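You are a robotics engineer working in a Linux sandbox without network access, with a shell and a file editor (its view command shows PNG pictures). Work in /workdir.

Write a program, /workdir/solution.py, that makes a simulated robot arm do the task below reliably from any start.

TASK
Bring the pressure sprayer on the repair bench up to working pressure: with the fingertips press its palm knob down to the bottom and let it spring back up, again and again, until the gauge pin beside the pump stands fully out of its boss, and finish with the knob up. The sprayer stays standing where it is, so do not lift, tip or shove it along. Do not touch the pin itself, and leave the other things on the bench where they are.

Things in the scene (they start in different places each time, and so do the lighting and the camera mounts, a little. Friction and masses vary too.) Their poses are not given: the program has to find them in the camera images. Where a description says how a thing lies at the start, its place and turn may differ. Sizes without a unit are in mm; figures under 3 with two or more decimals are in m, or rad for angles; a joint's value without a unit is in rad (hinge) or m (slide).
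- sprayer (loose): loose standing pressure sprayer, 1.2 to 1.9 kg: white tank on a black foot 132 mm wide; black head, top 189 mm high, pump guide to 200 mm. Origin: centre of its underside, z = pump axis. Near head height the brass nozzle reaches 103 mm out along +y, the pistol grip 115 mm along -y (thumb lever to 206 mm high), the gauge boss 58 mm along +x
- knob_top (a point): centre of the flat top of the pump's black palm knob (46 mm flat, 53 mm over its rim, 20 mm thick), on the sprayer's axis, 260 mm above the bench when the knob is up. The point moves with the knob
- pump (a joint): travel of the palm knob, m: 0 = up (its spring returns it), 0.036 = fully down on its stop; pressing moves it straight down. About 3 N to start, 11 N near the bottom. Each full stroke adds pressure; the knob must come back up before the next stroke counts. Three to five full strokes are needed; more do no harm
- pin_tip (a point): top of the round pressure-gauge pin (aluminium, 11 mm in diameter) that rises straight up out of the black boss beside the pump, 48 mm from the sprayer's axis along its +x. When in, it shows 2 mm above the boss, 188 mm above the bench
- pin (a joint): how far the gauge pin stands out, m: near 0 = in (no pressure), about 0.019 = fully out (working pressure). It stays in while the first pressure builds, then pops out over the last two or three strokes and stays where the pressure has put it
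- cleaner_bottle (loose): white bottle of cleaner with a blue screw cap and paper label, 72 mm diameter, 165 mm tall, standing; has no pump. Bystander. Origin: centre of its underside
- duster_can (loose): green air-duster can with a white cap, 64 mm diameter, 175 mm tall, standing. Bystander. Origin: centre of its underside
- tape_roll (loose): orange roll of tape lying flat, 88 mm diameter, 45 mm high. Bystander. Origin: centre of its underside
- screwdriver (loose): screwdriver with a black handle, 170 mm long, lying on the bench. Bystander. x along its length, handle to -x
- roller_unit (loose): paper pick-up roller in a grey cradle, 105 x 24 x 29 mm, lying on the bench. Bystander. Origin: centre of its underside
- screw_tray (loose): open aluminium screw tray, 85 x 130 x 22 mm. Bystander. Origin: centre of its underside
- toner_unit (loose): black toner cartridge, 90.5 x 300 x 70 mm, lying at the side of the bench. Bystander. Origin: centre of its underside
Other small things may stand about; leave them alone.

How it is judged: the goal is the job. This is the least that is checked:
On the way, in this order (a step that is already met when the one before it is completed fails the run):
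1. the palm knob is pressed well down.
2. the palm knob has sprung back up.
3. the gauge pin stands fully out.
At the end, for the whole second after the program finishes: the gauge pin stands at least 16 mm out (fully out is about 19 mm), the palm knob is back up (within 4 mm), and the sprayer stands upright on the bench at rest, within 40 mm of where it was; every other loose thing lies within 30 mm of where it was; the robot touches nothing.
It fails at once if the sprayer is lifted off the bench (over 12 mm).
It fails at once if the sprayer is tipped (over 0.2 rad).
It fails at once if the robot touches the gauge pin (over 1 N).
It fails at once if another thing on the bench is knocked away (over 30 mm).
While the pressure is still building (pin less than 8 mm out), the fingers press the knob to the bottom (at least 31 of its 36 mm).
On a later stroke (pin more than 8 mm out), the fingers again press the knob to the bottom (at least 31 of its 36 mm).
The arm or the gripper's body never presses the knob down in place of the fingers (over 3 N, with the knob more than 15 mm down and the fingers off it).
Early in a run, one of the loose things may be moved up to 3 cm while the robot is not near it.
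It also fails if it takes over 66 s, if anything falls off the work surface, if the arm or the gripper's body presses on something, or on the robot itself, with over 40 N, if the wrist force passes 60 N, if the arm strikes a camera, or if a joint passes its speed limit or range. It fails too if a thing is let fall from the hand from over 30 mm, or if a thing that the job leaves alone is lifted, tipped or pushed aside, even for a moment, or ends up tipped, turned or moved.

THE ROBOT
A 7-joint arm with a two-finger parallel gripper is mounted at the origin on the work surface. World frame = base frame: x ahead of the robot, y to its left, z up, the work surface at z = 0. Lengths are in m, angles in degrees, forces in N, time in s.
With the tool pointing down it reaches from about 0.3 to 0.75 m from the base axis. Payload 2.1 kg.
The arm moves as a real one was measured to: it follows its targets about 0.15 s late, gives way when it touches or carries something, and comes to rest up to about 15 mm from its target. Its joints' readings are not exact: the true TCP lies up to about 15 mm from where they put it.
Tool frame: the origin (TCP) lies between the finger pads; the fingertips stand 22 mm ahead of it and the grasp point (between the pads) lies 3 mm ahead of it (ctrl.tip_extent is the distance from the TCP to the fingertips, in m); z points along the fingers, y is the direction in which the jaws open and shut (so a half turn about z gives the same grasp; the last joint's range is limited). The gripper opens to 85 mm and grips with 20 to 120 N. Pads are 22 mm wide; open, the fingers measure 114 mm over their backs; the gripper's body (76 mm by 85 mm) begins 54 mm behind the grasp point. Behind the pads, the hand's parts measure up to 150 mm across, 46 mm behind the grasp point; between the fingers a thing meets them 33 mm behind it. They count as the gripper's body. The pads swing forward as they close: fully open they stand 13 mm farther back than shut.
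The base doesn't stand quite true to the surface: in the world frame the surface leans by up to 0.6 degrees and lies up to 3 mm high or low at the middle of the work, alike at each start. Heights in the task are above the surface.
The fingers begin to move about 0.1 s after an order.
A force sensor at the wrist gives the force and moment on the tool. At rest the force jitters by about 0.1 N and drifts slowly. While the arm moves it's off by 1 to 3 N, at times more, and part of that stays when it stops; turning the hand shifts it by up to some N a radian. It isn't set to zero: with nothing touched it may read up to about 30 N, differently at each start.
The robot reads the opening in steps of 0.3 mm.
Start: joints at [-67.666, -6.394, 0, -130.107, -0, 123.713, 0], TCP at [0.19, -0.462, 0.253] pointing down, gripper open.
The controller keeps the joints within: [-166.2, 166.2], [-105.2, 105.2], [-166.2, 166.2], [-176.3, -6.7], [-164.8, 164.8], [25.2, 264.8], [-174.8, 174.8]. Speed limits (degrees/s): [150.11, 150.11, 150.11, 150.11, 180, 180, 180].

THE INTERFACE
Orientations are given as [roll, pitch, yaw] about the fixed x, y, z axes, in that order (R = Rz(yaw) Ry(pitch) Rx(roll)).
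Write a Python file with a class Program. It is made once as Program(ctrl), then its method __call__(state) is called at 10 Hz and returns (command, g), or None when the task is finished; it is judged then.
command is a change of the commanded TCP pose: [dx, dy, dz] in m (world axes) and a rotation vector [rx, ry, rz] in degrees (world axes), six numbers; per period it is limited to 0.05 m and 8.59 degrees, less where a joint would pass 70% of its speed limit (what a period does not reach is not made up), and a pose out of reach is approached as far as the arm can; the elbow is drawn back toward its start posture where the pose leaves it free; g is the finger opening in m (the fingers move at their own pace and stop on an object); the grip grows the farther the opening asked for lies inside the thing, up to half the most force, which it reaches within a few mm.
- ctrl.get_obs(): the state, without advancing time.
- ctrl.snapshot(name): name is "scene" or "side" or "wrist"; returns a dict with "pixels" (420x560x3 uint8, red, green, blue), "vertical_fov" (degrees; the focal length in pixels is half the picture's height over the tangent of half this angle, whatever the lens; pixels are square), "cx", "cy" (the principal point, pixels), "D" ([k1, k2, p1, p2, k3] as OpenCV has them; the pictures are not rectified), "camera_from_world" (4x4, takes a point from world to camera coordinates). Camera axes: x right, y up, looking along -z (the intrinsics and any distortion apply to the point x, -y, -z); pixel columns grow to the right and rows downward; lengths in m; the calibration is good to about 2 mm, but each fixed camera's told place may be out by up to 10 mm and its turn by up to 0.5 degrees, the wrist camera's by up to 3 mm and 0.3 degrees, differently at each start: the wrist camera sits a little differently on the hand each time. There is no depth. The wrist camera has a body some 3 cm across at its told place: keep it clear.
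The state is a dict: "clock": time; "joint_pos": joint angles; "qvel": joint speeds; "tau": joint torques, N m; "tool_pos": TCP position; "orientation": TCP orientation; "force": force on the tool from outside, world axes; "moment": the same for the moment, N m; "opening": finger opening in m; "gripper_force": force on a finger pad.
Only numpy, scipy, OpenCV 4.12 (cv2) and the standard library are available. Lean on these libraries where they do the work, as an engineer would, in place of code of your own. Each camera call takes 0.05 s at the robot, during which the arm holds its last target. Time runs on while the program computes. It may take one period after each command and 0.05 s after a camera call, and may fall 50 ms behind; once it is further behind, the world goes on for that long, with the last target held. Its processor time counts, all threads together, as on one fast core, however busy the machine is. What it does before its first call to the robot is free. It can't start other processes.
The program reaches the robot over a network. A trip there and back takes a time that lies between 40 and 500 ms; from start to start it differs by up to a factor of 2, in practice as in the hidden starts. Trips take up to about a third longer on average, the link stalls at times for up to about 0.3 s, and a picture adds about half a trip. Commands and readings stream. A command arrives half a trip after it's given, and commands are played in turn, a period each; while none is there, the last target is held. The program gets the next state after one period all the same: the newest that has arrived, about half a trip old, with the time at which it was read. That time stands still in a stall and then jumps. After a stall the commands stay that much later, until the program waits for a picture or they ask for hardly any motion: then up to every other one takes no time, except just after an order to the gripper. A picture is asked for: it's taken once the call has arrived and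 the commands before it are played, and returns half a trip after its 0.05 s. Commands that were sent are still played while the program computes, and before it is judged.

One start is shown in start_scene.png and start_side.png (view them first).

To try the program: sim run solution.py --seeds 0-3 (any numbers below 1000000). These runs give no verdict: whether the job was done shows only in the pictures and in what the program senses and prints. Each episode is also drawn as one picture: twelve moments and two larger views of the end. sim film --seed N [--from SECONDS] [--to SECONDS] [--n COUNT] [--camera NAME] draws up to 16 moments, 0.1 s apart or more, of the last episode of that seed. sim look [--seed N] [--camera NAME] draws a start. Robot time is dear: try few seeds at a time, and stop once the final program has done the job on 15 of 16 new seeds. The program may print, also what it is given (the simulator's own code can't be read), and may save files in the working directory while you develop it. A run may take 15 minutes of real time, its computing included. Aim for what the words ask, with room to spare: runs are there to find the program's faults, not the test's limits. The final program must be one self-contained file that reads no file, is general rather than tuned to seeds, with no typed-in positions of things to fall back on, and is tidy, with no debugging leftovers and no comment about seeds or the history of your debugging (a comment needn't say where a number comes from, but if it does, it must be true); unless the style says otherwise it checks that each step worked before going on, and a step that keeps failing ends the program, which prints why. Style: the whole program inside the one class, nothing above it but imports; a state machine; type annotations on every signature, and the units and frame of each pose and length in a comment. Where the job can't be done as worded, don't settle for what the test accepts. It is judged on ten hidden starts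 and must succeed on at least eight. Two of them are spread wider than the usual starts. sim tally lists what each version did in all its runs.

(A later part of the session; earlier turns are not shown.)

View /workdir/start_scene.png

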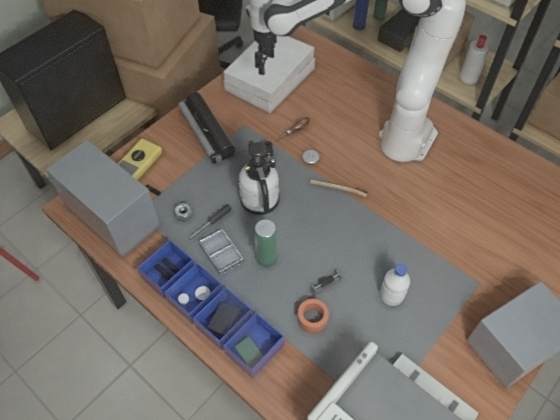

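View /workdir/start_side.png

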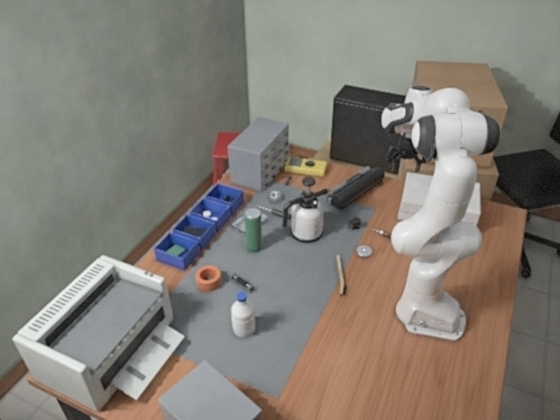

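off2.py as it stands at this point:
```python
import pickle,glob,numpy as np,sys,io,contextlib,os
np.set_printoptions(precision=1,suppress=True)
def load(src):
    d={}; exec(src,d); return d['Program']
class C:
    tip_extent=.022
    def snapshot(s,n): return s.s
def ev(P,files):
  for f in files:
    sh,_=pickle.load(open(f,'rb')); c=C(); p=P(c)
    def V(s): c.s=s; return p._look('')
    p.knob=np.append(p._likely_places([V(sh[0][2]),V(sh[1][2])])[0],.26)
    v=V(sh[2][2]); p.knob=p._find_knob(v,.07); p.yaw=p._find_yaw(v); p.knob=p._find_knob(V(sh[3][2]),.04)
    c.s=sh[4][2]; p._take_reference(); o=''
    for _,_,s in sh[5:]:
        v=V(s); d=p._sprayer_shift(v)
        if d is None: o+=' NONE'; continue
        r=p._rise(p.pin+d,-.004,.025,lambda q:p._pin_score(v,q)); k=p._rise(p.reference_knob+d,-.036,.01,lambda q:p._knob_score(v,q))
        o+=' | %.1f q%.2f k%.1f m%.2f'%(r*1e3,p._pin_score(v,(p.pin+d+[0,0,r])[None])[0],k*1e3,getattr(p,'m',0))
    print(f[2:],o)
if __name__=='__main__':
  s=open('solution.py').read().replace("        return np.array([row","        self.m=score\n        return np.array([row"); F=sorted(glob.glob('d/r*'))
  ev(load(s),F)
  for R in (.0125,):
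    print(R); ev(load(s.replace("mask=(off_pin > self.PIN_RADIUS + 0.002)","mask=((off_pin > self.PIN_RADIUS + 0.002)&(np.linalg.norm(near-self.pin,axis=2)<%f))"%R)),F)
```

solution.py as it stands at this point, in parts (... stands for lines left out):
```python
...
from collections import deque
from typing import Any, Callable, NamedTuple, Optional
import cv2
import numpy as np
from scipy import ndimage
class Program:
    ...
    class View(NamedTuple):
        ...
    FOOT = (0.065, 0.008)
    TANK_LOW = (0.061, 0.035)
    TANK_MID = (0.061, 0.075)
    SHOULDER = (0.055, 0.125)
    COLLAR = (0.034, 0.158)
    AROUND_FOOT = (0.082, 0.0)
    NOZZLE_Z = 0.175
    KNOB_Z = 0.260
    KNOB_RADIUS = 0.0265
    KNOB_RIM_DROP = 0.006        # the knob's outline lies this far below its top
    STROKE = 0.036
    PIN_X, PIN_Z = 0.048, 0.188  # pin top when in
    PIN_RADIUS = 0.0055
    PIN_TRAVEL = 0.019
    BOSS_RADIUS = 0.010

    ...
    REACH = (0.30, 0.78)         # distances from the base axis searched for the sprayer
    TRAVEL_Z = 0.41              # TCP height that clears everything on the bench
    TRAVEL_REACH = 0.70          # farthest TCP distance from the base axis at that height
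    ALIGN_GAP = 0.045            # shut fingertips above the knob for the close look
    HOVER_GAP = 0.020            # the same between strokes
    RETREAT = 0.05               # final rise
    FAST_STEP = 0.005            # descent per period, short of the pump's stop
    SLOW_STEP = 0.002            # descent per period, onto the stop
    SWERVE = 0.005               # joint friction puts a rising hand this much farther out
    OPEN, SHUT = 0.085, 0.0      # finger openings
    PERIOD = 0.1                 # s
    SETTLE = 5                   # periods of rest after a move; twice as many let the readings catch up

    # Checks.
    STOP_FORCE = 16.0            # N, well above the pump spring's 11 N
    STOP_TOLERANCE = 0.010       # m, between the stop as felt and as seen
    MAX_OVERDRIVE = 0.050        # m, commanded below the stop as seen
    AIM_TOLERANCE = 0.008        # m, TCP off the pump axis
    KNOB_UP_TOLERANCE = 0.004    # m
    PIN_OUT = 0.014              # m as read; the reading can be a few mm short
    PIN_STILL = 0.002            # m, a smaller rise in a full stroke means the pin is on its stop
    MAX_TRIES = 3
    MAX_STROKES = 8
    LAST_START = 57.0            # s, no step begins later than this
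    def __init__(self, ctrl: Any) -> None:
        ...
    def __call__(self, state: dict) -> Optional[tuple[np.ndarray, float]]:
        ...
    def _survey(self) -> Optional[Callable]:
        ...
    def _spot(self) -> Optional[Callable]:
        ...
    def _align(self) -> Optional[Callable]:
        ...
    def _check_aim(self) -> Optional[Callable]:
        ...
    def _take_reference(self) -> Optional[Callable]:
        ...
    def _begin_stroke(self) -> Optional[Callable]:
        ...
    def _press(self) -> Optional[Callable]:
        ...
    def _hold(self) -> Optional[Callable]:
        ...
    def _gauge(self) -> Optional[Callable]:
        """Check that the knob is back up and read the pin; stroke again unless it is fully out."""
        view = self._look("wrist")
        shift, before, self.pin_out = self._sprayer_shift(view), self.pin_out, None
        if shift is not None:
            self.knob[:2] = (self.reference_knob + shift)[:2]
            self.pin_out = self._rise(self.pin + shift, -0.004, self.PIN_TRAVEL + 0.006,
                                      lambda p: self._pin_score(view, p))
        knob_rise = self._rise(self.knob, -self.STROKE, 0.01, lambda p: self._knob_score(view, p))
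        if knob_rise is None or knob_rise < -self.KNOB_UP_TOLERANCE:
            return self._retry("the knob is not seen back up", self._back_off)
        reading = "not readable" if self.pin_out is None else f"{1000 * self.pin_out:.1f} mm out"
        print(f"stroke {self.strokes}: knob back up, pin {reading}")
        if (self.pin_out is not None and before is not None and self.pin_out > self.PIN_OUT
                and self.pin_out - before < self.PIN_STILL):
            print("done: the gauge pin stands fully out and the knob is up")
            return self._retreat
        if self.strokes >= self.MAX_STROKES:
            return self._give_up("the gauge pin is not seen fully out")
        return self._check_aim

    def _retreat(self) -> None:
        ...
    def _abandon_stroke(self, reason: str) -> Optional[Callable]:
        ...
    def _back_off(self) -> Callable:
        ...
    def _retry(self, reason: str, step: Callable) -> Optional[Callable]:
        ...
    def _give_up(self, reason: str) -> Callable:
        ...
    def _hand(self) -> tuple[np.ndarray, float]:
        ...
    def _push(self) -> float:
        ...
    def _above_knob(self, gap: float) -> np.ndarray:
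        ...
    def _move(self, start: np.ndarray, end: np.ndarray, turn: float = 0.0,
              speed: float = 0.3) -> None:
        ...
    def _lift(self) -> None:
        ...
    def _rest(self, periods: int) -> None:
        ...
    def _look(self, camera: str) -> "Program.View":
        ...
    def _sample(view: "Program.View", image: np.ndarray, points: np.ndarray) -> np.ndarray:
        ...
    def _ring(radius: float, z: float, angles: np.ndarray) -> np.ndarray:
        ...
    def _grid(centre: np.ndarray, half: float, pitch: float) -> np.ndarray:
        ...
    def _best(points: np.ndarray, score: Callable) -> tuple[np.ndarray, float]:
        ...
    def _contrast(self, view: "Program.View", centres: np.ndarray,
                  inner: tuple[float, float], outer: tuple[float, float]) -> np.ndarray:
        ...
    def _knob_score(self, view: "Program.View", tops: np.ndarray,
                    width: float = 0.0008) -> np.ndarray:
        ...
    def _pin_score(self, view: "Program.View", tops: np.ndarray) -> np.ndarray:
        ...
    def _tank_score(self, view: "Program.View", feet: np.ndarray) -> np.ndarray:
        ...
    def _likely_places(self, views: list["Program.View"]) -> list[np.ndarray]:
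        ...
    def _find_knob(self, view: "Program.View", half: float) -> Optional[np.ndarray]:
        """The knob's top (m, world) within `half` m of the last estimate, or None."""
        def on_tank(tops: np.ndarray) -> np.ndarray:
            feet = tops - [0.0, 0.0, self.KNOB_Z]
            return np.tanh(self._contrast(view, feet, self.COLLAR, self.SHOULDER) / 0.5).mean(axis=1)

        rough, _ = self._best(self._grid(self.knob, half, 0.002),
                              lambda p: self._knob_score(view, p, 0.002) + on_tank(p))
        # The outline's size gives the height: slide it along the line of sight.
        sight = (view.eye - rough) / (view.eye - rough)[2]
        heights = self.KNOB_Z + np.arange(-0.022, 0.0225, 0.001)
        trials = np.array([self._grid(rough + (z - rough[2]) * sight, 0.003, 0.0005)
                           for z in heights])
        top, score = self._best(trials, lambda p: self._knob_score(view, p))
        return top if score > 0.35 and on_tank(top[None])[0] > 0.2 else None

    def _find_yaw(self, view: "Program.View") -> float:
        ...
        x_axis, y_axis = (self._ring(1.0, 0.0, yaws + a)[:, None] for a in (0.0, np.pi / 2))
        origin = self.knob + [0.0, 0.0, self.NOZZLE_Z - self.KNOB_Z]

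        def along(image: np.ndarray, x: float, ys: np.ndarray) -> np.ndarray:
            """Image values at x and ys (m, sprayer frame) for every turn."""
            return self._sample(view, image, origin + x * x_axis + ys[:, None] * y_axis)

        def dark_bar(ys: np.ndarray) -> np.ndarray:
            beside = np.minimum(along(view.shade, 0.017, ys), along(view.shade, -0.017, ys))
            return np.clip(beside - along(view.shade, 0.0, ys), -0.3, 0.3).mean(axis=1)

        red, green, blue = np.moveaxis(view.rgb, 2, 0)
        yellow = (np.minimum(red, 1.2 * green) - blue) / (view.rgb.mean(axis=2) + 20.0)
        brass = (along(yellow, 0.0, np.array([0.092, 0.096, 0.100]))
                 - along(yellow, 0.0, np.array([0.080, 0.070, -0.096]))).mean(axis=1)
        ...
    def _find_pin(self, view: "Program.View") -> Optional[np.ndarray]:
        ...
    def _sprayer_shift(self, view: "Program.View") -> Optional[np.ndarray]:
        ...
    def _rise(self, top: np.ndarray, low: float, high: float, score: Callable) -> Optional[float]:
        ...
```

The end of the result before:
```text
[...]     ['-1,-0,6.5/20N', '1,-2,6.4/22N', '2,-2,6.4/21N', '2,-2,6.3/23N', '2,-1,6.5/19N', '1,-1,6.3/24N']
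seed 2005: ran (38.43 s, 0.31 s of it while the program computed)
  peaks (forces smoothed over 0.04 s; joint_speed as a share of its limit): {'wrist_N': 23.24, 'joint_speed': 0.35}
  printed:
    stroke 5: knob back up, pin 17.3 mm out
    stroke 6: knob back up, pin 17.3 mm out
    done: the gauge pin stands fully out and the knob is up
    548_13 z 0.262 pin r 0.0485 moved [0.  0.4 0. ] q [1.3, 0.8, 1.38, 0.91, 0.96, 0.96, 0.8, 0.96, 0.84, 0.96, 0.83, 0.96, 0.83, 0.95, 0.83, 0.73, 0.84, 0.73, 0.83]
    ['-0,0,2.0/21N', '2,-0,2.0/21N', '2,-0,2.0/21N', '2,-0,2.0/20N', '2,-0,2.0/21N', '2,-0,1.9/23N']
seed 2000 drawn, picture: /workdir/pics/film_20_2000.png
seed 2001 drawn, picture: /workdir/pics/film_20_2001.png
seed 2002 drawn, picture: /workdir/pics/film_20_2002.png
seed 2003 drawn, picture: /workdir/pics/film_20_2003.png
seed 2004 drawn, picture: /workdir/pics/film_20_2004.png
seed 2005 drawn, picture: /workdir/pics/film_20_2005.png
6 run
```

```bash
cd /workdir; sed -i 's/KNOB_RIM_DROP = 0.006/KNOB_RIM_DROP = 0.009/' solution.py; python3 - <<'E'
from off2 import *
s=open('solution.py').read().replace("        return top if score > 0.35","        print('%.2f %.2f'%(score,on_tank(top[None])[0]),end=' | ')\n        return top if score > 0.35"); P=load(s)
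c=C()
def V(p,s): c.s=s; return p._look('')
for f in sorted(glob.glob('d/r*')):
    sh,_=pickle.load(open(f,'rb')); p=P(c)
    p.knob=np.append(p._likely_places([V(p,sh[0][2]),V(p,sh[1][2])])[0],.26); k0=p.knob.copy()
    p.knob=p._find_knob(V(p,sh[2][2]),.07); p.knob=p._find_knob(V(p,sh[3][2]),.04); print('coarse err',(p.knob-k0)*1e3,end='  decoys ')
    for d in ([0,.17,0],[0,-.17,0]):
        p.knob=k0+d; p._find_knob(V(p,sh[2][2]),.07)
    print()
o=pickle.load(open('d/e730_-204.pkl','rb')); p.knob=np.array([.73,-.205,.26]); p._find_knob(V(p,o['w'][0][0]),.07)
E
```

View /workdir/pics/film_20_2004.png

```text
0.88 0.62 | 0.91 0.56 | coarse err [ -5.3 -11.1   1. ]  decoys 0.26 0.19 | 0.35 0.31 | 
0.83 0.53 | 0.94 0.45 | coarse err [  3.7 -24.8   3. ]  decoys 0.36 0.05 | 0.38 0.24 | 
0.83 0.53 | 0.94 0.45 | coarse err [  3.7 -24.8   3. ]  decoys 0.36 0.05 | 0.38 0.24 | 
0.87 0.61 | 0.90 0.57 | coarse err [ -3.3 -14.7   0. ]  decoys 0.28 0.12 | 0.31 0.18 | 
0.85 0.55 | 0.77 0.55 | coarse err [  8.5 -13.2  -2. ]  decoys 0.19 0.37 | 0.24 0.06 | 
0.87 0.60 | 0.93 0.59 | coarse err [  9.2 -25.8   3. ]  decoys 0.49 0.17 | 0.15 0.12 | 
0.88 0.56 | 0.92 0.56 | coarse err [  9.6 -27.    5. ]  decoys 0.54 0.23 | 0.35 0.32 | 
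0.79 0.54 | 0.90 0.70 | coarse err [16.1 -4.   6. ]  decoys 0.70 0.19 | 0.28 0.01 | 
0.80 0.56 | 0.91 0.59 | coarse err [ 13.7 -22.8   5. ]  decoys 0.60 -0.09 | 0.31 0.17 | 
0.87 0.57 | 0.91 0.51 | coarse err [-10.7 -13.2   5. ]  decoys 0.44 0.05 | 0.29 0.47 | 
0.68 0.51 | 0.86 0.45 | coarse err [ 18.6 -10.4   5. ]  decoys 0.39 0.14 | 0.43 0.21 | 
0.79 0.55 | 0.89 0.49 | coarse err [ 9.7 -4.5  4. ]  decoys 0.30 0.23 | 0.41 0.05 | 
0.70 0.51 | 0.85 0.49 | coarse err [  5.5 -12.4   7. ]  decoys 0.33 0.29 | 0.14 0.35 | 
0.52 0.29 |
```

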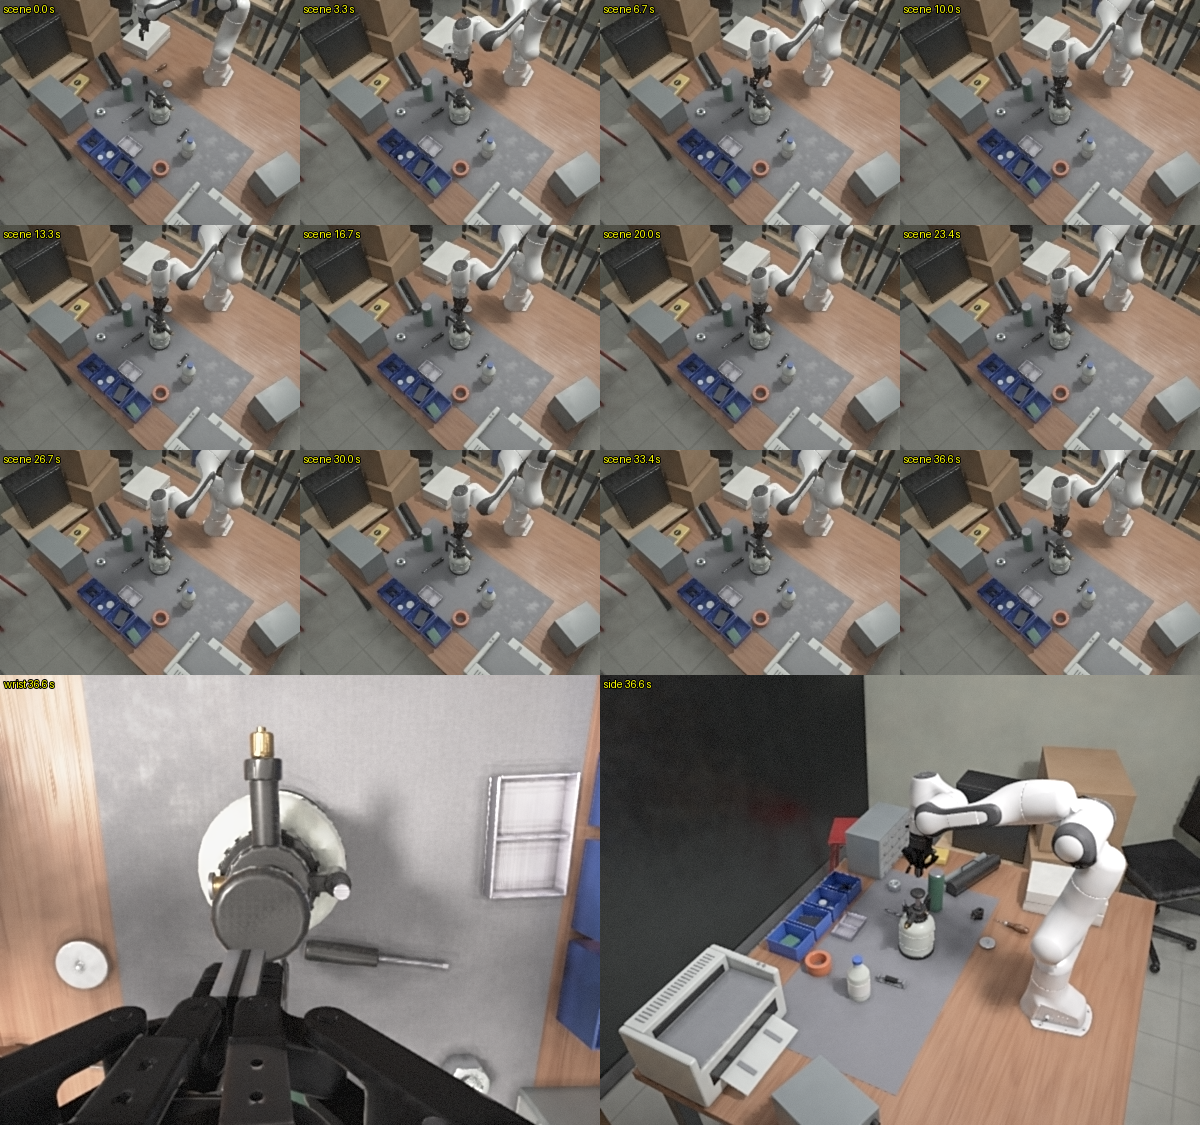

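```bash
cd /workdir; python3 - <<'E'
s=open('solution.py').read()
def rep(a,b):
    global s
    assert s.count(a)==1,a
    s=s.replace(a,b)
rep("return top if score > 0.35 and on_tank(top[None])[0] > 0.2 else None","return top if score + on_tank(top[None])[0] > 0.95 else None")
rep('''            print("done: the gauge pin stands fully out and the knob is up")
''','''            print("done: the gauge pin stands fully out, the knob is up and the sprayer is "
                  f"{1000 * np.linalg.norm(shift):.1f} mm from where it stood")
''')
rep('''        def on_tank(tops: np.ndarray) -> np.ndarray:
''','''        def on_tank(tops: np.ndarray) -> np.ndarray:
            """Up to 1: is there a dark collar on a bright tank under `tops` (m, world)?"""
''')
rep('''        def dark_bar(ys: np.ndarray) -> np.ndarray:
''','''        def dark_bar(ys: np.ndarray) -> np.ndarray:
            """How much darker the y axis is than both its sides at ys (m, sprayer frame)."""
''')
rep("# periods of rest after a move; twice as many let the readings catch up","# periods of rest after a move; doubled to await the readings")
open('solution.py','w').write(s)
E
sed -n 1,275p solution.py; awk 'length>101' solution.py; sim run solution.py --seeds 3000-3007 | grep -v 'knob back up, pin [0-9]\.'
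```

```text
"""Pump the pressure sprayer with the shut fingertips until its gauge pin stands fully out."""
from collections import deque
from typing import Any, Callable, NamedTuple, Optional

import cv2
import numpy as np
from scipy import ndimage


class Program:
    """State machine: survey -> spot -> align -> reference -> (press -> hold -> gauge)* -> finish.

    A state returns the next state and may queue a motion, which is played before the next
    state runs. Lengths are in m, forces in N, times in s and angles in rad unless stated.
    "World" is the robot's base frame as the joint readings give it.
    """

    class View(NamedTuple):
        """An undistorted picture and its geometry."""
        rgb: np.ndarray      # float pixels
        shade: np.ndarray    # log brightness: its differences do not depend on the exposure
        matrix: np.ndarray   # 3x4, world point (m) to homogeneous pixel
        eye: np.ndarray      # camera position, m, world

    # The sprayer, m, sprayer frame (origin under the foot, z along the pump axis).
    # Rings about the axis are (radius, height).
    FOOT = (0.065, 0.008)
    TANK_LOW = (0.061, 0.035)
    TANK_MID = (0.061, 0.075)
    SHOULDER = (0.055, 0.125)
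    COLLAR = (0.034, 0.158)
    AROUND_FOOT = (0.082, 0.0)
    NOZZLE_Z = 0.175
    KNOB_Z = 0.260
    KNOB_RADIUS = 0.0265
    KNOB_RIM_DROP = 0.009        # the knob's outline lies this far below its top
    STROKE = 0.036
    PIN_X, PIN_Z = 0.048, 0.188  # pin top when in
    PIN_RADIUS = 0.0055
    PIN_TRAVEL = 0.019
    BOSS_RADIUS = 0.010

    # Motion, m, world.
    REACH = (0.30, 0.78)         # distances from the base axis searched for the sprayer
    TRAVEL_Z = 0.41              # TCP height that clears everything on the bench
    TRAVEL_REACH = 0.70          # farthest TCP distance from the base axis at that height
    ALIGN_GAP = 0.045            # shut fingertips above the knob for the close look
    HOVER_GAP = 0.020            # the same between strokes
    RETREAT = 0.05               # final rise
    FAST_STEP = 0.005            # descent per period, short of the pump's stop
    SLOW_STEP = 0.002            # descent per period, onto the stop
    SWERVE = 0.005               # joint friction puts a rising hand this much farther out
    OPEN, SHUT = 0.085, 0.0      # finger openings
    PERIOD = 0.1                 # s
    SETTLE = 5                   # periods of rest after a move; doubled to await the readings

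    # Checks.
    STOP_FORCE = 16.0            # N, well above the pump spring's 11 N
    STOP_TOLERANCE = 0.010       # m, between the stop as felt and as seen
    MAX_OVERDRIVE = 0.050        # m, commanded below the stop as seen
    AIM_TOLERANCE = 0.008        # m, TCP off the pump axis
    KNOB_UP_TOLERANCE = 0.004    # m
    PIN_OUT = 0.014              # m as read; the reading can be a few mm short
    PIN_STILL = 0.002            # m, a smaller rise in a full stroke means the pin is on its stop
    MAX_TRIES = 3
    MAX_STROKES = 8
    LAST_START = 57.0            # s, no step begins later than this

    def __init__(self, ctrl: Any) -> None:
        self.ctrl = ctrl
        self.step: Optional[Callable[[], Any]] = self._survey
        self.state: dict = {}
        self.motion: deque = deque()             # commands still to be played
        self.opening = self.OPEN                 # m
        self.failures: dict = {}                 # count by reason
        self.places: list = []                   # likely sprayer positions, xy, m, world
        self.knob = np.zeros(3)                  # centre of the knob's top when up, m, world
        self.pin = np.zeros(3)                   # centre of the pin's top when in, m, world
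        self.pin_out: Optional[float] = 0.0      # m, last reading
        self.reference: Optional[Program.View] = None   # the gauge before pumping
        self.reference_knob = np.zeros(3)        # the knob's top in that picture, m, world
        self.strokes = 0
        self.start_z = 0.0                       # TCP height as the stroke began, m, world
        self.descent = 0.0                       # commanded since then, m
        self.drawn_in = np.zeros(6)              # command that offset the swerve, m, world
        self.rest_force = 0.0                    # N, world z, with nothing touched
        self.last_clock = -1.0                   # s, time of the previous reading
        self.held = (0.0, 0.0)                   # time (s) and TCP height (m, world) on the stop

    def __call__(self, state: dict) -> Optional[tuple[np.ndarray, float]]:
        self.state = state
        if not self.motion:
            if self.step is None:
                return None
            self.step = self.step()
        self.last_clock = state["clock"]
        return (self.motion.popleft() if self.motion else np.zeros(6)), self.opening

    # ------------------------------------------------------------------ states

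    def _survey(self) -> Optional[Callable]:
        """Find the sprayer with the fixed cameras and go above it."""
        if not self.places:
            self.places = self._likely_places([self._look("scene"), self._look("side")])
        if not self.places:
            return self._retry("the fixed cameras show no sprayer", self._survey)
        self.knob = np.append(self.places.pop(0), self.KNOB_Z)
        here, yaw = self._hand()
        raised = np.append(here[:2], self.TRAVEL_Z)
        above = np.append(self.knob[:2], self.TRAVEL_Z)
        above[:2] *= min(1.0, self.TRAVEL_REACH / np.linalg.norm(above[:2]))
        self._move(here, raised)
        self._move(raised, above, np.arctan2(above[1], above[0]) - yaw)
        self._rest(self.SETTLE)
        return self._spot

    def _spot(self) -> Optional[Callable]:
        """Find the knob and the sprayer's turn; turn the hand to see the pin beside the knob."""
        view = self._look("wrist")
        knob = self._find_knob(view, 0.07)
        if knob is None:
            return self._retry("the wrist camera shows no sprayer there", self._survey)
        self.knob = knob
        here, yaw = self._hand()
        outward = np.arctan2(knob[1], knob[0])
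        across = outward + (self._find_yaw(view) - outward) % np.pi - np.pi / 2
        self._move(here, self._above_knob(self.ALIGN_GAP), across - yaw)
        self._rest(self.SETTLE)
        return self._align

    def _align(self) -> Optional[Callable]:
        """Measure the knob from close by, then bring the shut fingers just above it."""
        knob = self._find_knob(self._look("wrist"), 0.04)
        if knob is None:
            self.places = [self.knob[:2]]
            return self._retry("the knob was lost on the way down", self._survey)
        self.knob = knob
        self.opening, self.drawn_in = self.SHUT, np.zeros(6)
        self._move(self._hand()[0], self._above_knob(self.HOVER_GAP))
        self._rest(2 * self.SETTLE)
        return self._check_aim

    def _check_aim(self) -> Optional[Callable]:
        """Make sure that the fingers are shut and over the knob."""
        here = self._hand()[0]
        if np.linalg.norm(here[:2] - self.knob[:2]) > self.AIM_TOLERANCE:
            self._move(here, self._above_knob(self.HOVER_GAP))
            self._rest(2 * self.SETTLE)
            return self._retry("the hand does not come over the knob", self._check_aim)
        if self.state["opening"] > 0.005:
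            self._rest(self.SETTLE)
            return self._retry("the fingers do not shut", self._check_aim)
        return self._take_reference if self.reference is None else self._begin_stroke

    def _take_reference(self) -> Optional[Callable]:
        """Record where the knob and the pin stand before any pumping."""
        view = self._look("wrist")
        pin = self._find_pin(view)
        if pin is None:
            self.opening, self.places = self.OPEN, [self.knob[:2]]
            return self._retry("the gauge pin is not in sight", self._survey)
        self.reference, self.pin = view, pin
        self.reference_knob = self._best(
            self._grid(self.knob, 0.008, 0.0005), lambda p: self._knob_score(view, p))[0]
        self.knob = self.reference_knob.copy()
        return self._begin_stroke

    def _begin_stroke(self) -> Optional[Callable]:
        """Zero the force reading while the hand is at rest and free."""
        if self.state["clock"] > self.LAST_START:
            return self._give_up("time is running out")
        self.start_z, self.descent = self.state["tool_pos"][2], 0.0
        self.rest_force = self.state["force"][2]
        self.motion.append(-self.drawn_in)
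        return self._press

    def _press(self) -> Optional[Callable]:
        """Go down, slowly near the end, until the pump's stop pushes back."""
        z = self.state["tool_pos"][2]
        stop_z = self._above_knob(-self.STROKE)[2]
        overdrive = stop_z - (self.start_z - self.descent)
        if self._push() > self.STOP_FORCE:
            self.held = (self.state["clock"], z)
            return self._hold
        if z < stop_z - self.STOP_TOLERANCE or overdrive > self.MAX_OVERDRIVE:
            return self._abandon_stroke("the pump's stop was not felt")
        if self.state["clock"] > self.last_clock:     # never press on while the link stalls
            step = self.FAST_STEP if overdrive < 0.0 else self.SLOW_STEP
            self.descent += step
            self.motion.append(np.array([0.0, 0.0, -step, 0.0, 0.0, 0.0]))
        return self._press

    def _hold(self) -> Optional[Callable]:
        """Confirm that the knob stands still on its stop, then let it up."""
        clock, z = self.state["clock"], self.state["tool_pos"][2]
        if self._push() < self.STOP_FORCE:
            return self._press()
        if abs(z - self.held[1]) > 0.0006:
            self.held = (clock, z)
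        if clock - self.held[0] < 0.25:
            return self._hold
        if z > self._above_knob(-self.STROKE)[2] + self.STOP_TOLERANCE:
            return self._abandon_stroke("the knob stopped short of the bottom")
        self.strokes += 1
        self._lift()
        return self._gauge

    def _gauge(self) -> Optional[Callable]:
        """Check that the knob is back up and read the pin; stroke again unless it is fully out."""
        view = self._look("wrist")
        shift, before, self.pin_out = self._sprayer_shift(view), self.pin_out, None
        if shift is not None:
            self.knob[:2] = (self.reference_knob + shift)[:2]
            self.pin_out = self._rise(self.pin + shift, -0.004, self.PIN_TRAVEL + 0.006,
                                      lambda p: self._pin_score(view, p))
        knob_rise = self._rise(self.knob, -self.STROKE, 0.01, lambda p: self._knob_score(view, p))
        if knob_rise is None or knob_rise < -self.KNOB_UP_TOLERANCE:
            return self._retry("the knob is not seen back up", self._back_off)
        reading = "not readable" if self.pin_out is None else f"{1000 * self.pin_out:.1f} mm out"
        print(f"stroke {self.strokes}: knob back up, pin {reading}")
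        if (self.pin_out is not None and before is not None and self.pin_out > self.PIN_OUT
                and self.pin_out - before < self.PIN_STILL):
            print("done: the gauge pin stands fully out, the knob is up and the sprayer is "
                  f"{1000 * np.linalg.norm(shift):.1f} mm from where it stood")
            return self._retreat
        if self.strokes >= self.MAX_STROKES:
            return self._give_up("the gauge pin is not seen fully out")
        return self._check_aim

    def _retreat(self) -> None:
        """Rise clear of the sprayer and end."""
        here = self._hand()[0]
        self._move(here, here + [0.0, 0.0, self.RETREAT])
        self._rest(self.SETTLE)

    def _abandon_stroke(self, reason: str) -> Optional[Callable]:
        """Lift off and measure the knob afresh."""
        self._lift()
        self._rest(self.SETTLE)
        return self._retry(reason, self._back_off)

    def _back_off(self) -> Callable:
        """Return to the close look, with the fingers out of the picture."""
        self.opening = self.OPEN
        self._move(self._hand()[0], self._above_knob(self.ALIGN_GAP))
        self._rest(self.SETTLE)
        return self._align

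    def _retry(self, reason: str, step: Callable) -> Optional[Callable]:
        """Count a failure and go on with `step`, unless it keeps happening."""
        self.failures[reason] = self.failures.get(reason, 0) + 1
        if self.failures[reason] >= self.MAX_TRIES or self.state["clock"] > self.LAST_START:
            return self._give_up(reason)
        print(f"trying again: {reason}")
        return step

    def _give_up(self, reason: str) -> Callable:
        print(f"stopped after {self.strokes} strokes: {reason}")
        return self._retreat

    # ------------------------------------------------------------------ motion

    def _hand(self) -> tuple[np.ndarray, float]:
        """The newest TCP position (m, world) and the hand's yaw (rad, about world z)."""
        state = self.ctrl.get_obs()
        return np.array(state["tool_pos"]), np.radians(state["orientation"][2])

    def _push(self) -> float:
        """The upward force on the fingers, N."""
        return self.state["force"][2] - self.rest_force

    def _above_knob(self, gap: float) -> np.ndarray:
        """TCP position (m, world) with the shut fingertips `gap` m above the raised knob."""
        return self.knob + [0.0, 0.0, self.ctrl.tip_extent + gap]

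seed 3000: ran (32.88 s, 0.33 s of it while the program computed)
  peaks (forces smoothed over 0.04 s; joint_speed as a share of its limit): {'wrist_N': 22.57, 'joint_speed': 0.34}
  printed:
    stroke 3: knob back up, pin 11.5 mm out
    stroke 4: knob back up, pin 18.3 mm out
    stroke 5: knob back up, pin 17.5 mm out
    done: the gauge pin stands fully out, the knob is up and the sprayer is 0.8 mm from where it stood
seed 3001: ran (41.6 s, 0.35 s of it while the program computed)
  peaks (forces smoothed over 0.04 s; joint_speed as a share of its limit): {'wrist_N': 23.87, 'joint_speed': 0.38}
  printed:
    stroke 4: knob back up, pin 12.3 mm out
    stroke 5: knob back up, pin 19.0 mm out
    stroke 6: knob back up, pin 19.0 mm out
    done: the gauge pin stands fully out, the knob is up and the sprayer is 0.6 mm from where it stood
seed 3002: ran (34.23 s, 0.34 s of it while the program computed)
  peaks (forces smoothed over 0.04 s; joint_speed as a share of its limit): {'wrist_N': 22.91, 'joint_speed': 0.32}
  printed:
    stroke 4: knob back up, pin 17.8 mm out
    stroke 5: knob back up, pin 18.0 mm out
    done: the gauge pin stands fully out, the knob is up and the sprayer is 0.6 mm from where it stood
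seed 3003: ran (39.83 s, 0.33 s of it while the program computed)
  peaks (forces smoothed over 0.04 s; joint_speed as a share of its limit): {'wrist_N': 23.05, 'joint_speed': 0.38}
  printed:
    stroke 5: knob back up, pin 19.0 mm out
    stroke 6: knob back up, pin 19.3 mm out
    done: the gauge pin stands fully out, the knob is up and the sprayer is 0.6 mm from where it stood
seed 3004: ran (40.5 s, 0.32 s of it while the program computed)
  peaks (forces smoothed over 0.04 s; joint_speed as a share of its limit): {'wrist_N': 26.84, 'joint_speed': 0.36}
  printed:
    stroke 4: knob back up, pin 11.8 mm out
    stroke 5: knob back up, pin 18.0 mm out
    stroke 6: knob back up, pin 18.8 mm out
    done: the gauge pin stands fully out, the knob is up and the sprayer is 0.6 mm from where it stood
seed 3005: ran (29.06 s, 0.33 s of it while the program computed)
  peaks (forces smoothed over 0.04 s; joint_speed as a share of its limit): {'wrist_N': 23.14, 'joint_speed': 0.36}
  printed:
    stroke 3: knob back up, pin 16.8 mm out
    stroke 4: knob back up, pin 16.5 mm out
    done: the gauge pin stands fully out, the knob is up and the sprayer is 0.6 mm from where it stood
seed 3006: ran (33.73 s, 0.31 s of it while the program computed)
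  peaks (forces smoothed over 0.04 s; joint_speed as a share of its limit): {'wrist_N': 20.66, 'joint_speed': 0.37}
  printed:
    stroke 4: knob back up, pin 16.3 mm out
    stroke 5: knob back up, pin 16.5 mm out
    done: the gauge pin stands fully out, the knob is up and the sprayer is 0.4 mm from where it stood
seed 3007: ran (39.54 s, 0.34 s of it while the program computed)
  peaks (forces smoothed over 0.04 s; joint_speed as a share of its limit): {'wrist_N': 24.64, 'joint_speed': 0.35}
  printed:
    stroke 4: knob back up, pin 12.0 mm out
    stroke 5: knob back up, pin 18.3 mm out
    stroke 6: knob back up, pin 18.3 mm out
    done: the gauge pin stands fully out, the knob is up and the sprayer is 0.4 mm from where it stood
seed 3000 drawn, picture: /workdir/pics/film_28_3000.png
seed 3001 drawn, picture: /workdir/pics/film_28_3001.png
seed 3002 drawn, picture: /workdir/pics/film_28_3002.png
seed 3003 drawn, picture: /workdir/pics/film_28_3003.png
seed 3004 drawn, picture: /workdir/pics/film_28_3004.png
seed 3005 drawn, picture: /workdir/pics/film_28_3005.png
seed 3006 drawn, picture: /workdir/pics/film_28_3006.png
seed 3007 drawn, picture: /workdir/pics/film_28_3007.png
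8 run
```

```bash
cd /workdir; python3 - <<'E'
s=open('solution.py').read().split('\n',1)[1]
a='''    """State machine: survey -> spot -> align -> reference -> (press -> hold -> gauge)* -> finish.

'''
assert a in s
s=s.replace(a,'''    """Pumps the pressure sprayer with the shut fingertips until its gauge pin stands fully out.

    State machine: survey -> spot -> align -> reference -> (press -> hold -> gauge)* -> retreat.
''')
open('solution.py','w').write(s)
E
head -16 solution.py; sim run solution.py --seeds 3008-3015 | grep -v 'knob back up, pin [0-9]\.' | tee out.txt; sim tally
python3 -c "
import cv2,glob,numpy as np
T=[cv2.resize(cv2.imread(sorted(glob.glob(f'pics/film_*_{s}.png'))[-1])[675:1075,80:480],(400,400)) for s in range(3000,3016)]
cv2.imwrite('m1.png',np.vstack([np.hstack(T[k:k+4]) for k in range(0,16,4)]))
T=[]
for s in range(3000,3016):
    i=cv2.imread(sorted(glob.glob(f'pics/film_*_{s}.png'))[-1]); T.append(np.hstack([i[20:225,20:300],i[470:675,920:1200]]))
cv2.imwrite('m2.png',np.vstack([np.hstack(T[k:k+3]+[T[0]*0]*(3-len(T[k:k+3]))) for k in range(0,16,3)]))"
```

View /workdir/m1.png

View /workdir/m2.png

```text
from collections import deque
from typing import Any, Callable, NamedTuple, Optional

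import cv2
import numpy as np
from scipy import ndimage


class Program:
    """Pumps the pressure sprayer with the shut fingertips until its gauge pin stands fully out.

    State machine: survey -> spot -> align -> reference -> (press -> hold -> gauge)* -> retreat.
    A state returns the next state and may queue a motion, which is played before the next
    state runs. Lengths are in m, forces in N, times in s and angles in rad unless stated.
    "World" is the robot's base frame as the joint readings give it.
    """
seed 3008: ran (29.9 s, 0.31 s of it while the program computed)
  peaks (forces smoothed over 0.04 s; joint_speed as a share of its limit): {'wrist_N': 24.98, 'joint_speed': 0.36}
  printed:
    stroke 3: knob back up, pin 16.8 mm out
    stroke 4: knob back up, pin 16.8 mm out
    done: the gauge pin stands fully out, the knob is up and the sprayer is 0.3 mm from where it stood
seed 3009: ran (32.8 s, 0.35 s of it while the program computed)
  peaks (forces smoothed over 0.04 s; joint_speed as a share of its limit): {'wrist_N': 20.48, 'joint_speed': 0.35}
  printed:
    stroke 4: knob back up, pin 17.0 mm out
    stroke 5: knob back up, pin 17.3 mm out
    done: the gauge pin stands fully out, the knob is up and the sprayer is 0.4 mm from where it stood
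seed 3010: ran (38.53 s, 0.33 s of it while the program computed)
  peaks (forces smoothed over 0.04 s; joint_speed as a share of its limit): {'wrist_N': 23.01, 'joint_speed': 0.37}
  printed:
    stroke 4: knob back up, pin 10.3 mm out
    stroke 5: knob back up, pin 16.5 mm out
    stroke 6: knob back up, pin 16.3 mm out
    done: the gauge pin stands fully out, the knob is up and the sprayer is 0.4 mm from where it stood
seed 3011: ran (40.53 s, 0.33 s of it while the program computed)
  peaks (forces smoothed over 0.04 s; joint_speed as a share of its limit): {'wrist_N': 23.6, 'joint_speed': 0.37}
  printed:
    stroke 1: knob back up, pin -0.3 mm out
    stroke 2: knob back up, pin -0.8 mm out
    stroke 5: knob back up, pin 15.5 mm out
    stroke 6: knob back up, pin 15.5 mm out
    done: the gauge pin stands fully out, the knob is up and the sprayer is 0.6 mm from where it stood
seed 3012: ran (33.18 s, 0.29 s of it while the program computed)
  peaks (forces smoothed over 0.04 s; joint_speed as a share of its limit): {'wrist_N': 21.45, 'joint_speed': 0.34}
  printed:
    stroke 4: knob back up, pin 17.5 mm out
    stroke 5: knob back up, pin 17.5 mm out
    done: the gauge pin stands fully out, the knob is up and the sprayer is 0.6 mm from where it stood
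seed 3013: ran (39.96 s, 0.3 s of it while the program computed)
  peaks (forces smoothed over 0.04 s; joint_speed as a share of its limit): {'wrist_N': 21.34, 'joint_speed': 0.36}
  printed:
    stroke 5: knob back up, pin 16.5 mm out
    stroke 6: knob back up, pin 16.8 mm out
    done: the gauge pin stands fully out, the knob is up and the sprayer is 0.4 mm from where it stood
seed 3014: ran (35.23 s, 0.28 s of it while the program computed)
  peaks (forces smoothed over 0.04 s; joint_speed as a share of its limit): {'wrist_N': 22.83, 'joint_speed': 0.38}
  printed:
    stroke 3: knob back up, pin 11.5 mm out
    stroke 4: knob back up, pin 17.8 mm out
    stroke 5: knob back up, pin 18.0 mm out
    done: the gauge pin stands fully out, the knob is up and the sprayer is 0.4 mm from where it stood
seed 3015: ran (33.89 s, 0.33 s of it while the program computed)
  peaks (forces smoothed over 0.04 s; joint_speed as a share of its limit): {'wrist_N': 21.82, 'joint_speed': 0.35}
  printed:
    stroke 3: knob back up, pin 11.3 mm out
    stroke 4: knob back up, pin 16.8 mm out
    stroke 5: knob back up, pin 17.5 mm out
    done: the gauge pin stands fully out, the knob is up and the sprayer is 0.6 mm from where it stood
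seed 3008 drawn, picture: /workdir/pics/film_36_3008.png
seed 3009 drawn, picture: /workdir/pics/film_36_3009.png
seed 3010 drawn, picture: /workdir/pics/film_36_3010.png
seed 3011 drawn, picture: /workdir/pics/film_36_3011.png
seed 3012 drawn, picture: /workdir/pics/film_36_3012.png
seed 3013 drawn, picture: /workdir/pics/film_36_3013.png
seed 3014 drawn, picture: /workdir/pics/film_36_3014.png
seed 3015 drawn, picture: /workdir/pics/film_36_3015.png
8 run
version 1, probe.py: 2 runs, on seeds 1-2; peak wrist force 0 N, highest fall 0 mm, largest shift of a thing to be left alone 0 mm
version 2, probe.py: 3 runs, on seeds 1-2,111; peak wrist force 5 N, highest fall 0 mm, largest shift of a thing to be left alone 0 mm
version 3, probe2.py: 2 runs, on seeds 1,111; peak wrist force 23 N, highest fall 0 mm, largest shift of a thing to be left alone 0 mm
version 4, dev.py: 4 runs, on seeds 0,3,109,159; peak wrist force 26 N, highest fall 0 mm, largest shift of a thing to be left alone 9 mm
version 5, dev.py: 3 runs, on seeds 1,109,113; peak wrist force 26 N, highest fall 0 mm, largest shift of a thing to be left alone 0 mm
version 6, dev.py: 6 runs, on seeds 2000-2005; peak wrist force 26 N, highest fall 0 mm, largest shift of a thing to be left alone 0 mm
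version 7, solution.py: 8 runs, on seeds 3000-3007; peak wrist force 27 N, highest fall 0 mm, largest shift of a thing to be left alone 0 mm
version 8, solution.py as it stands: 8 runs, on seeds 3008-3015; peak wrist force 25 N, highest fall 0 mm, largest shift of a thing to be left alone 1 mm
```

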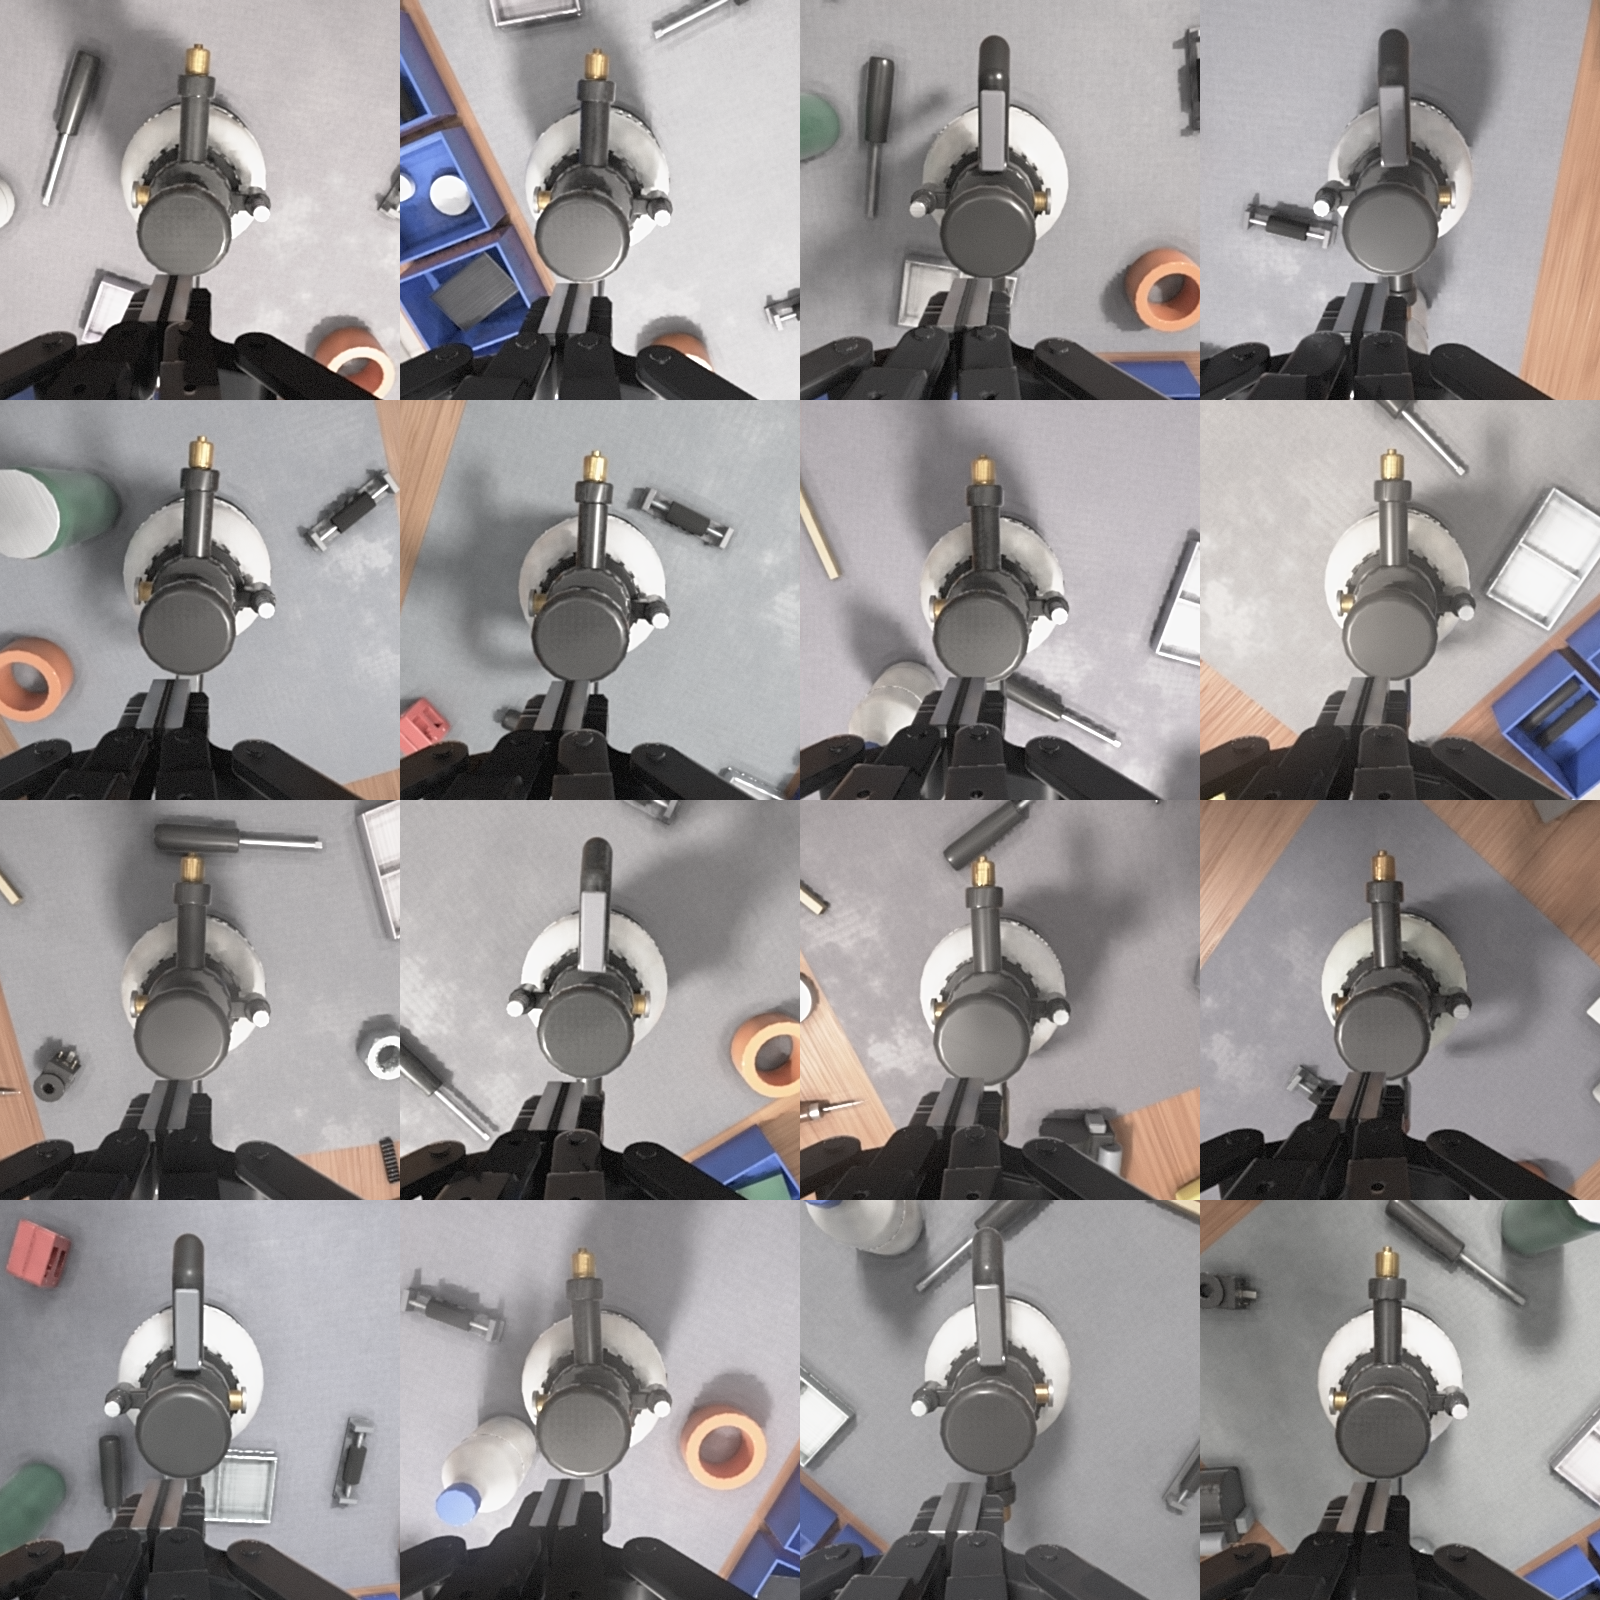

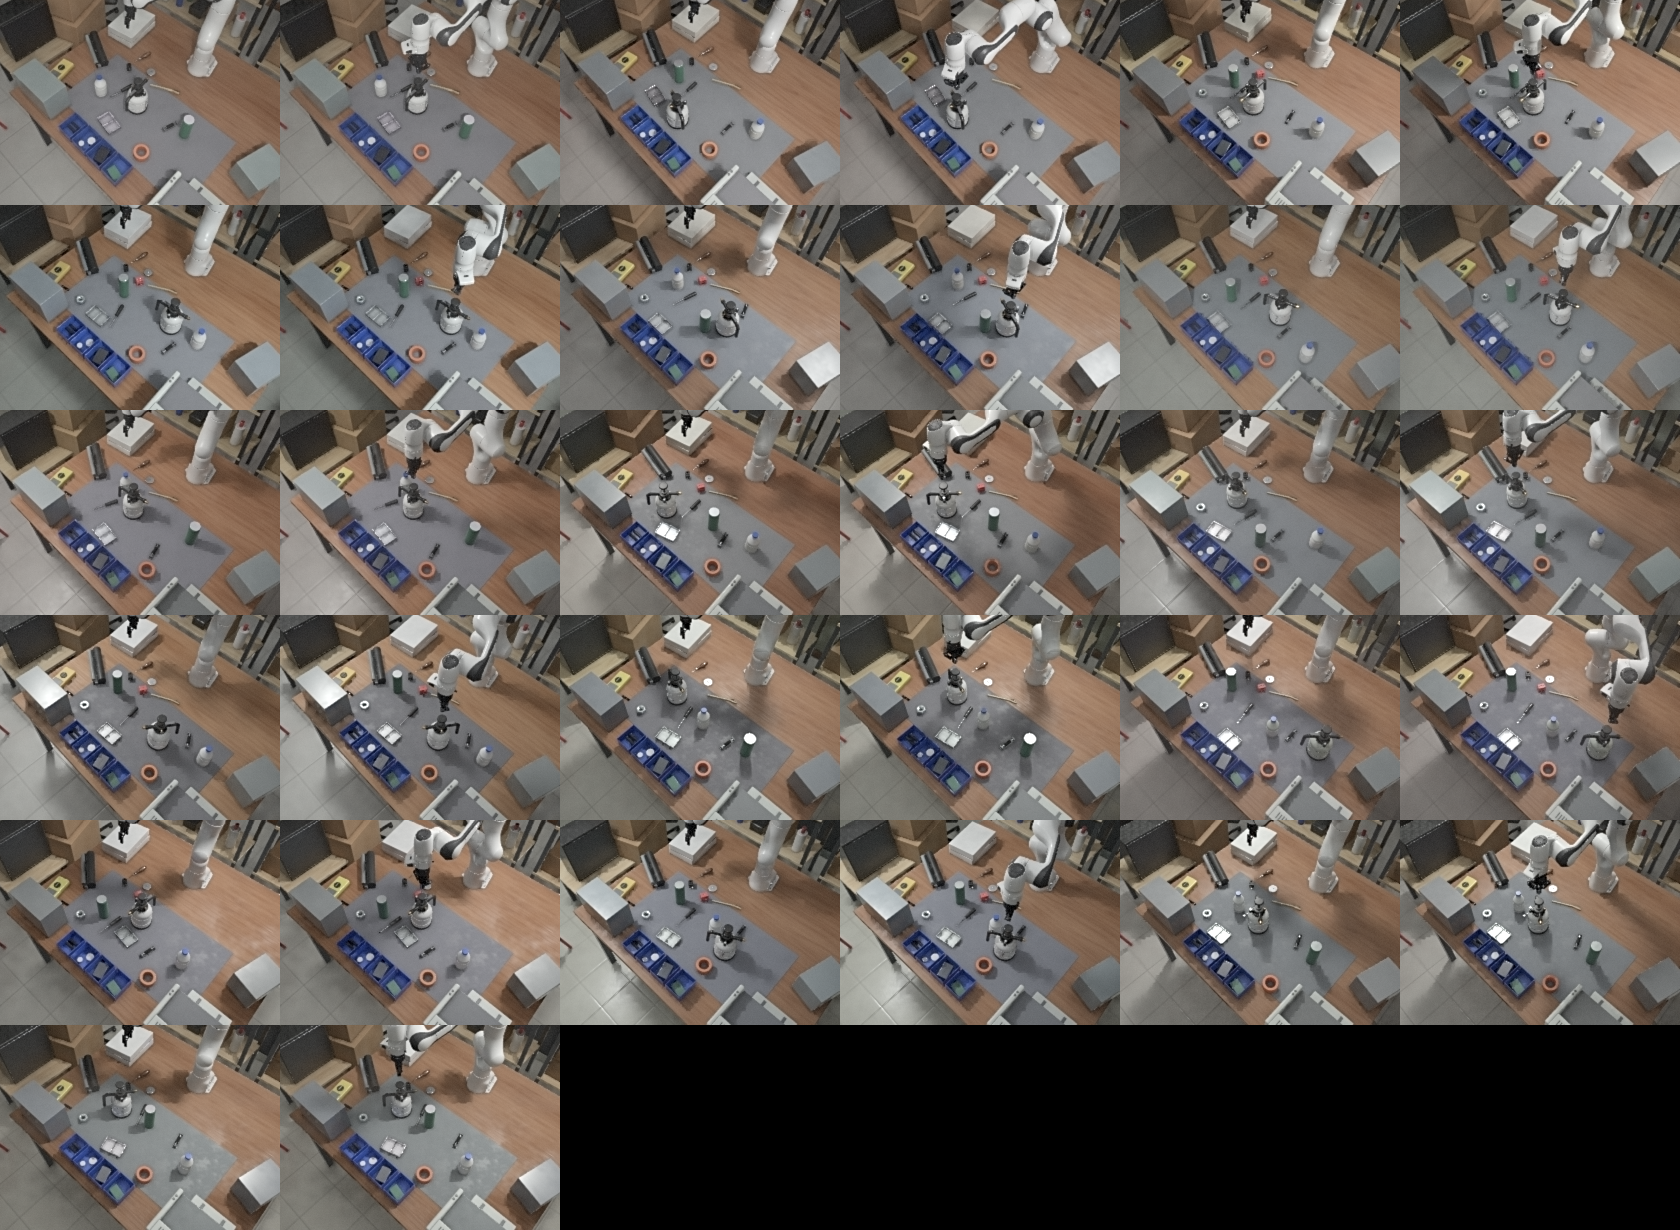

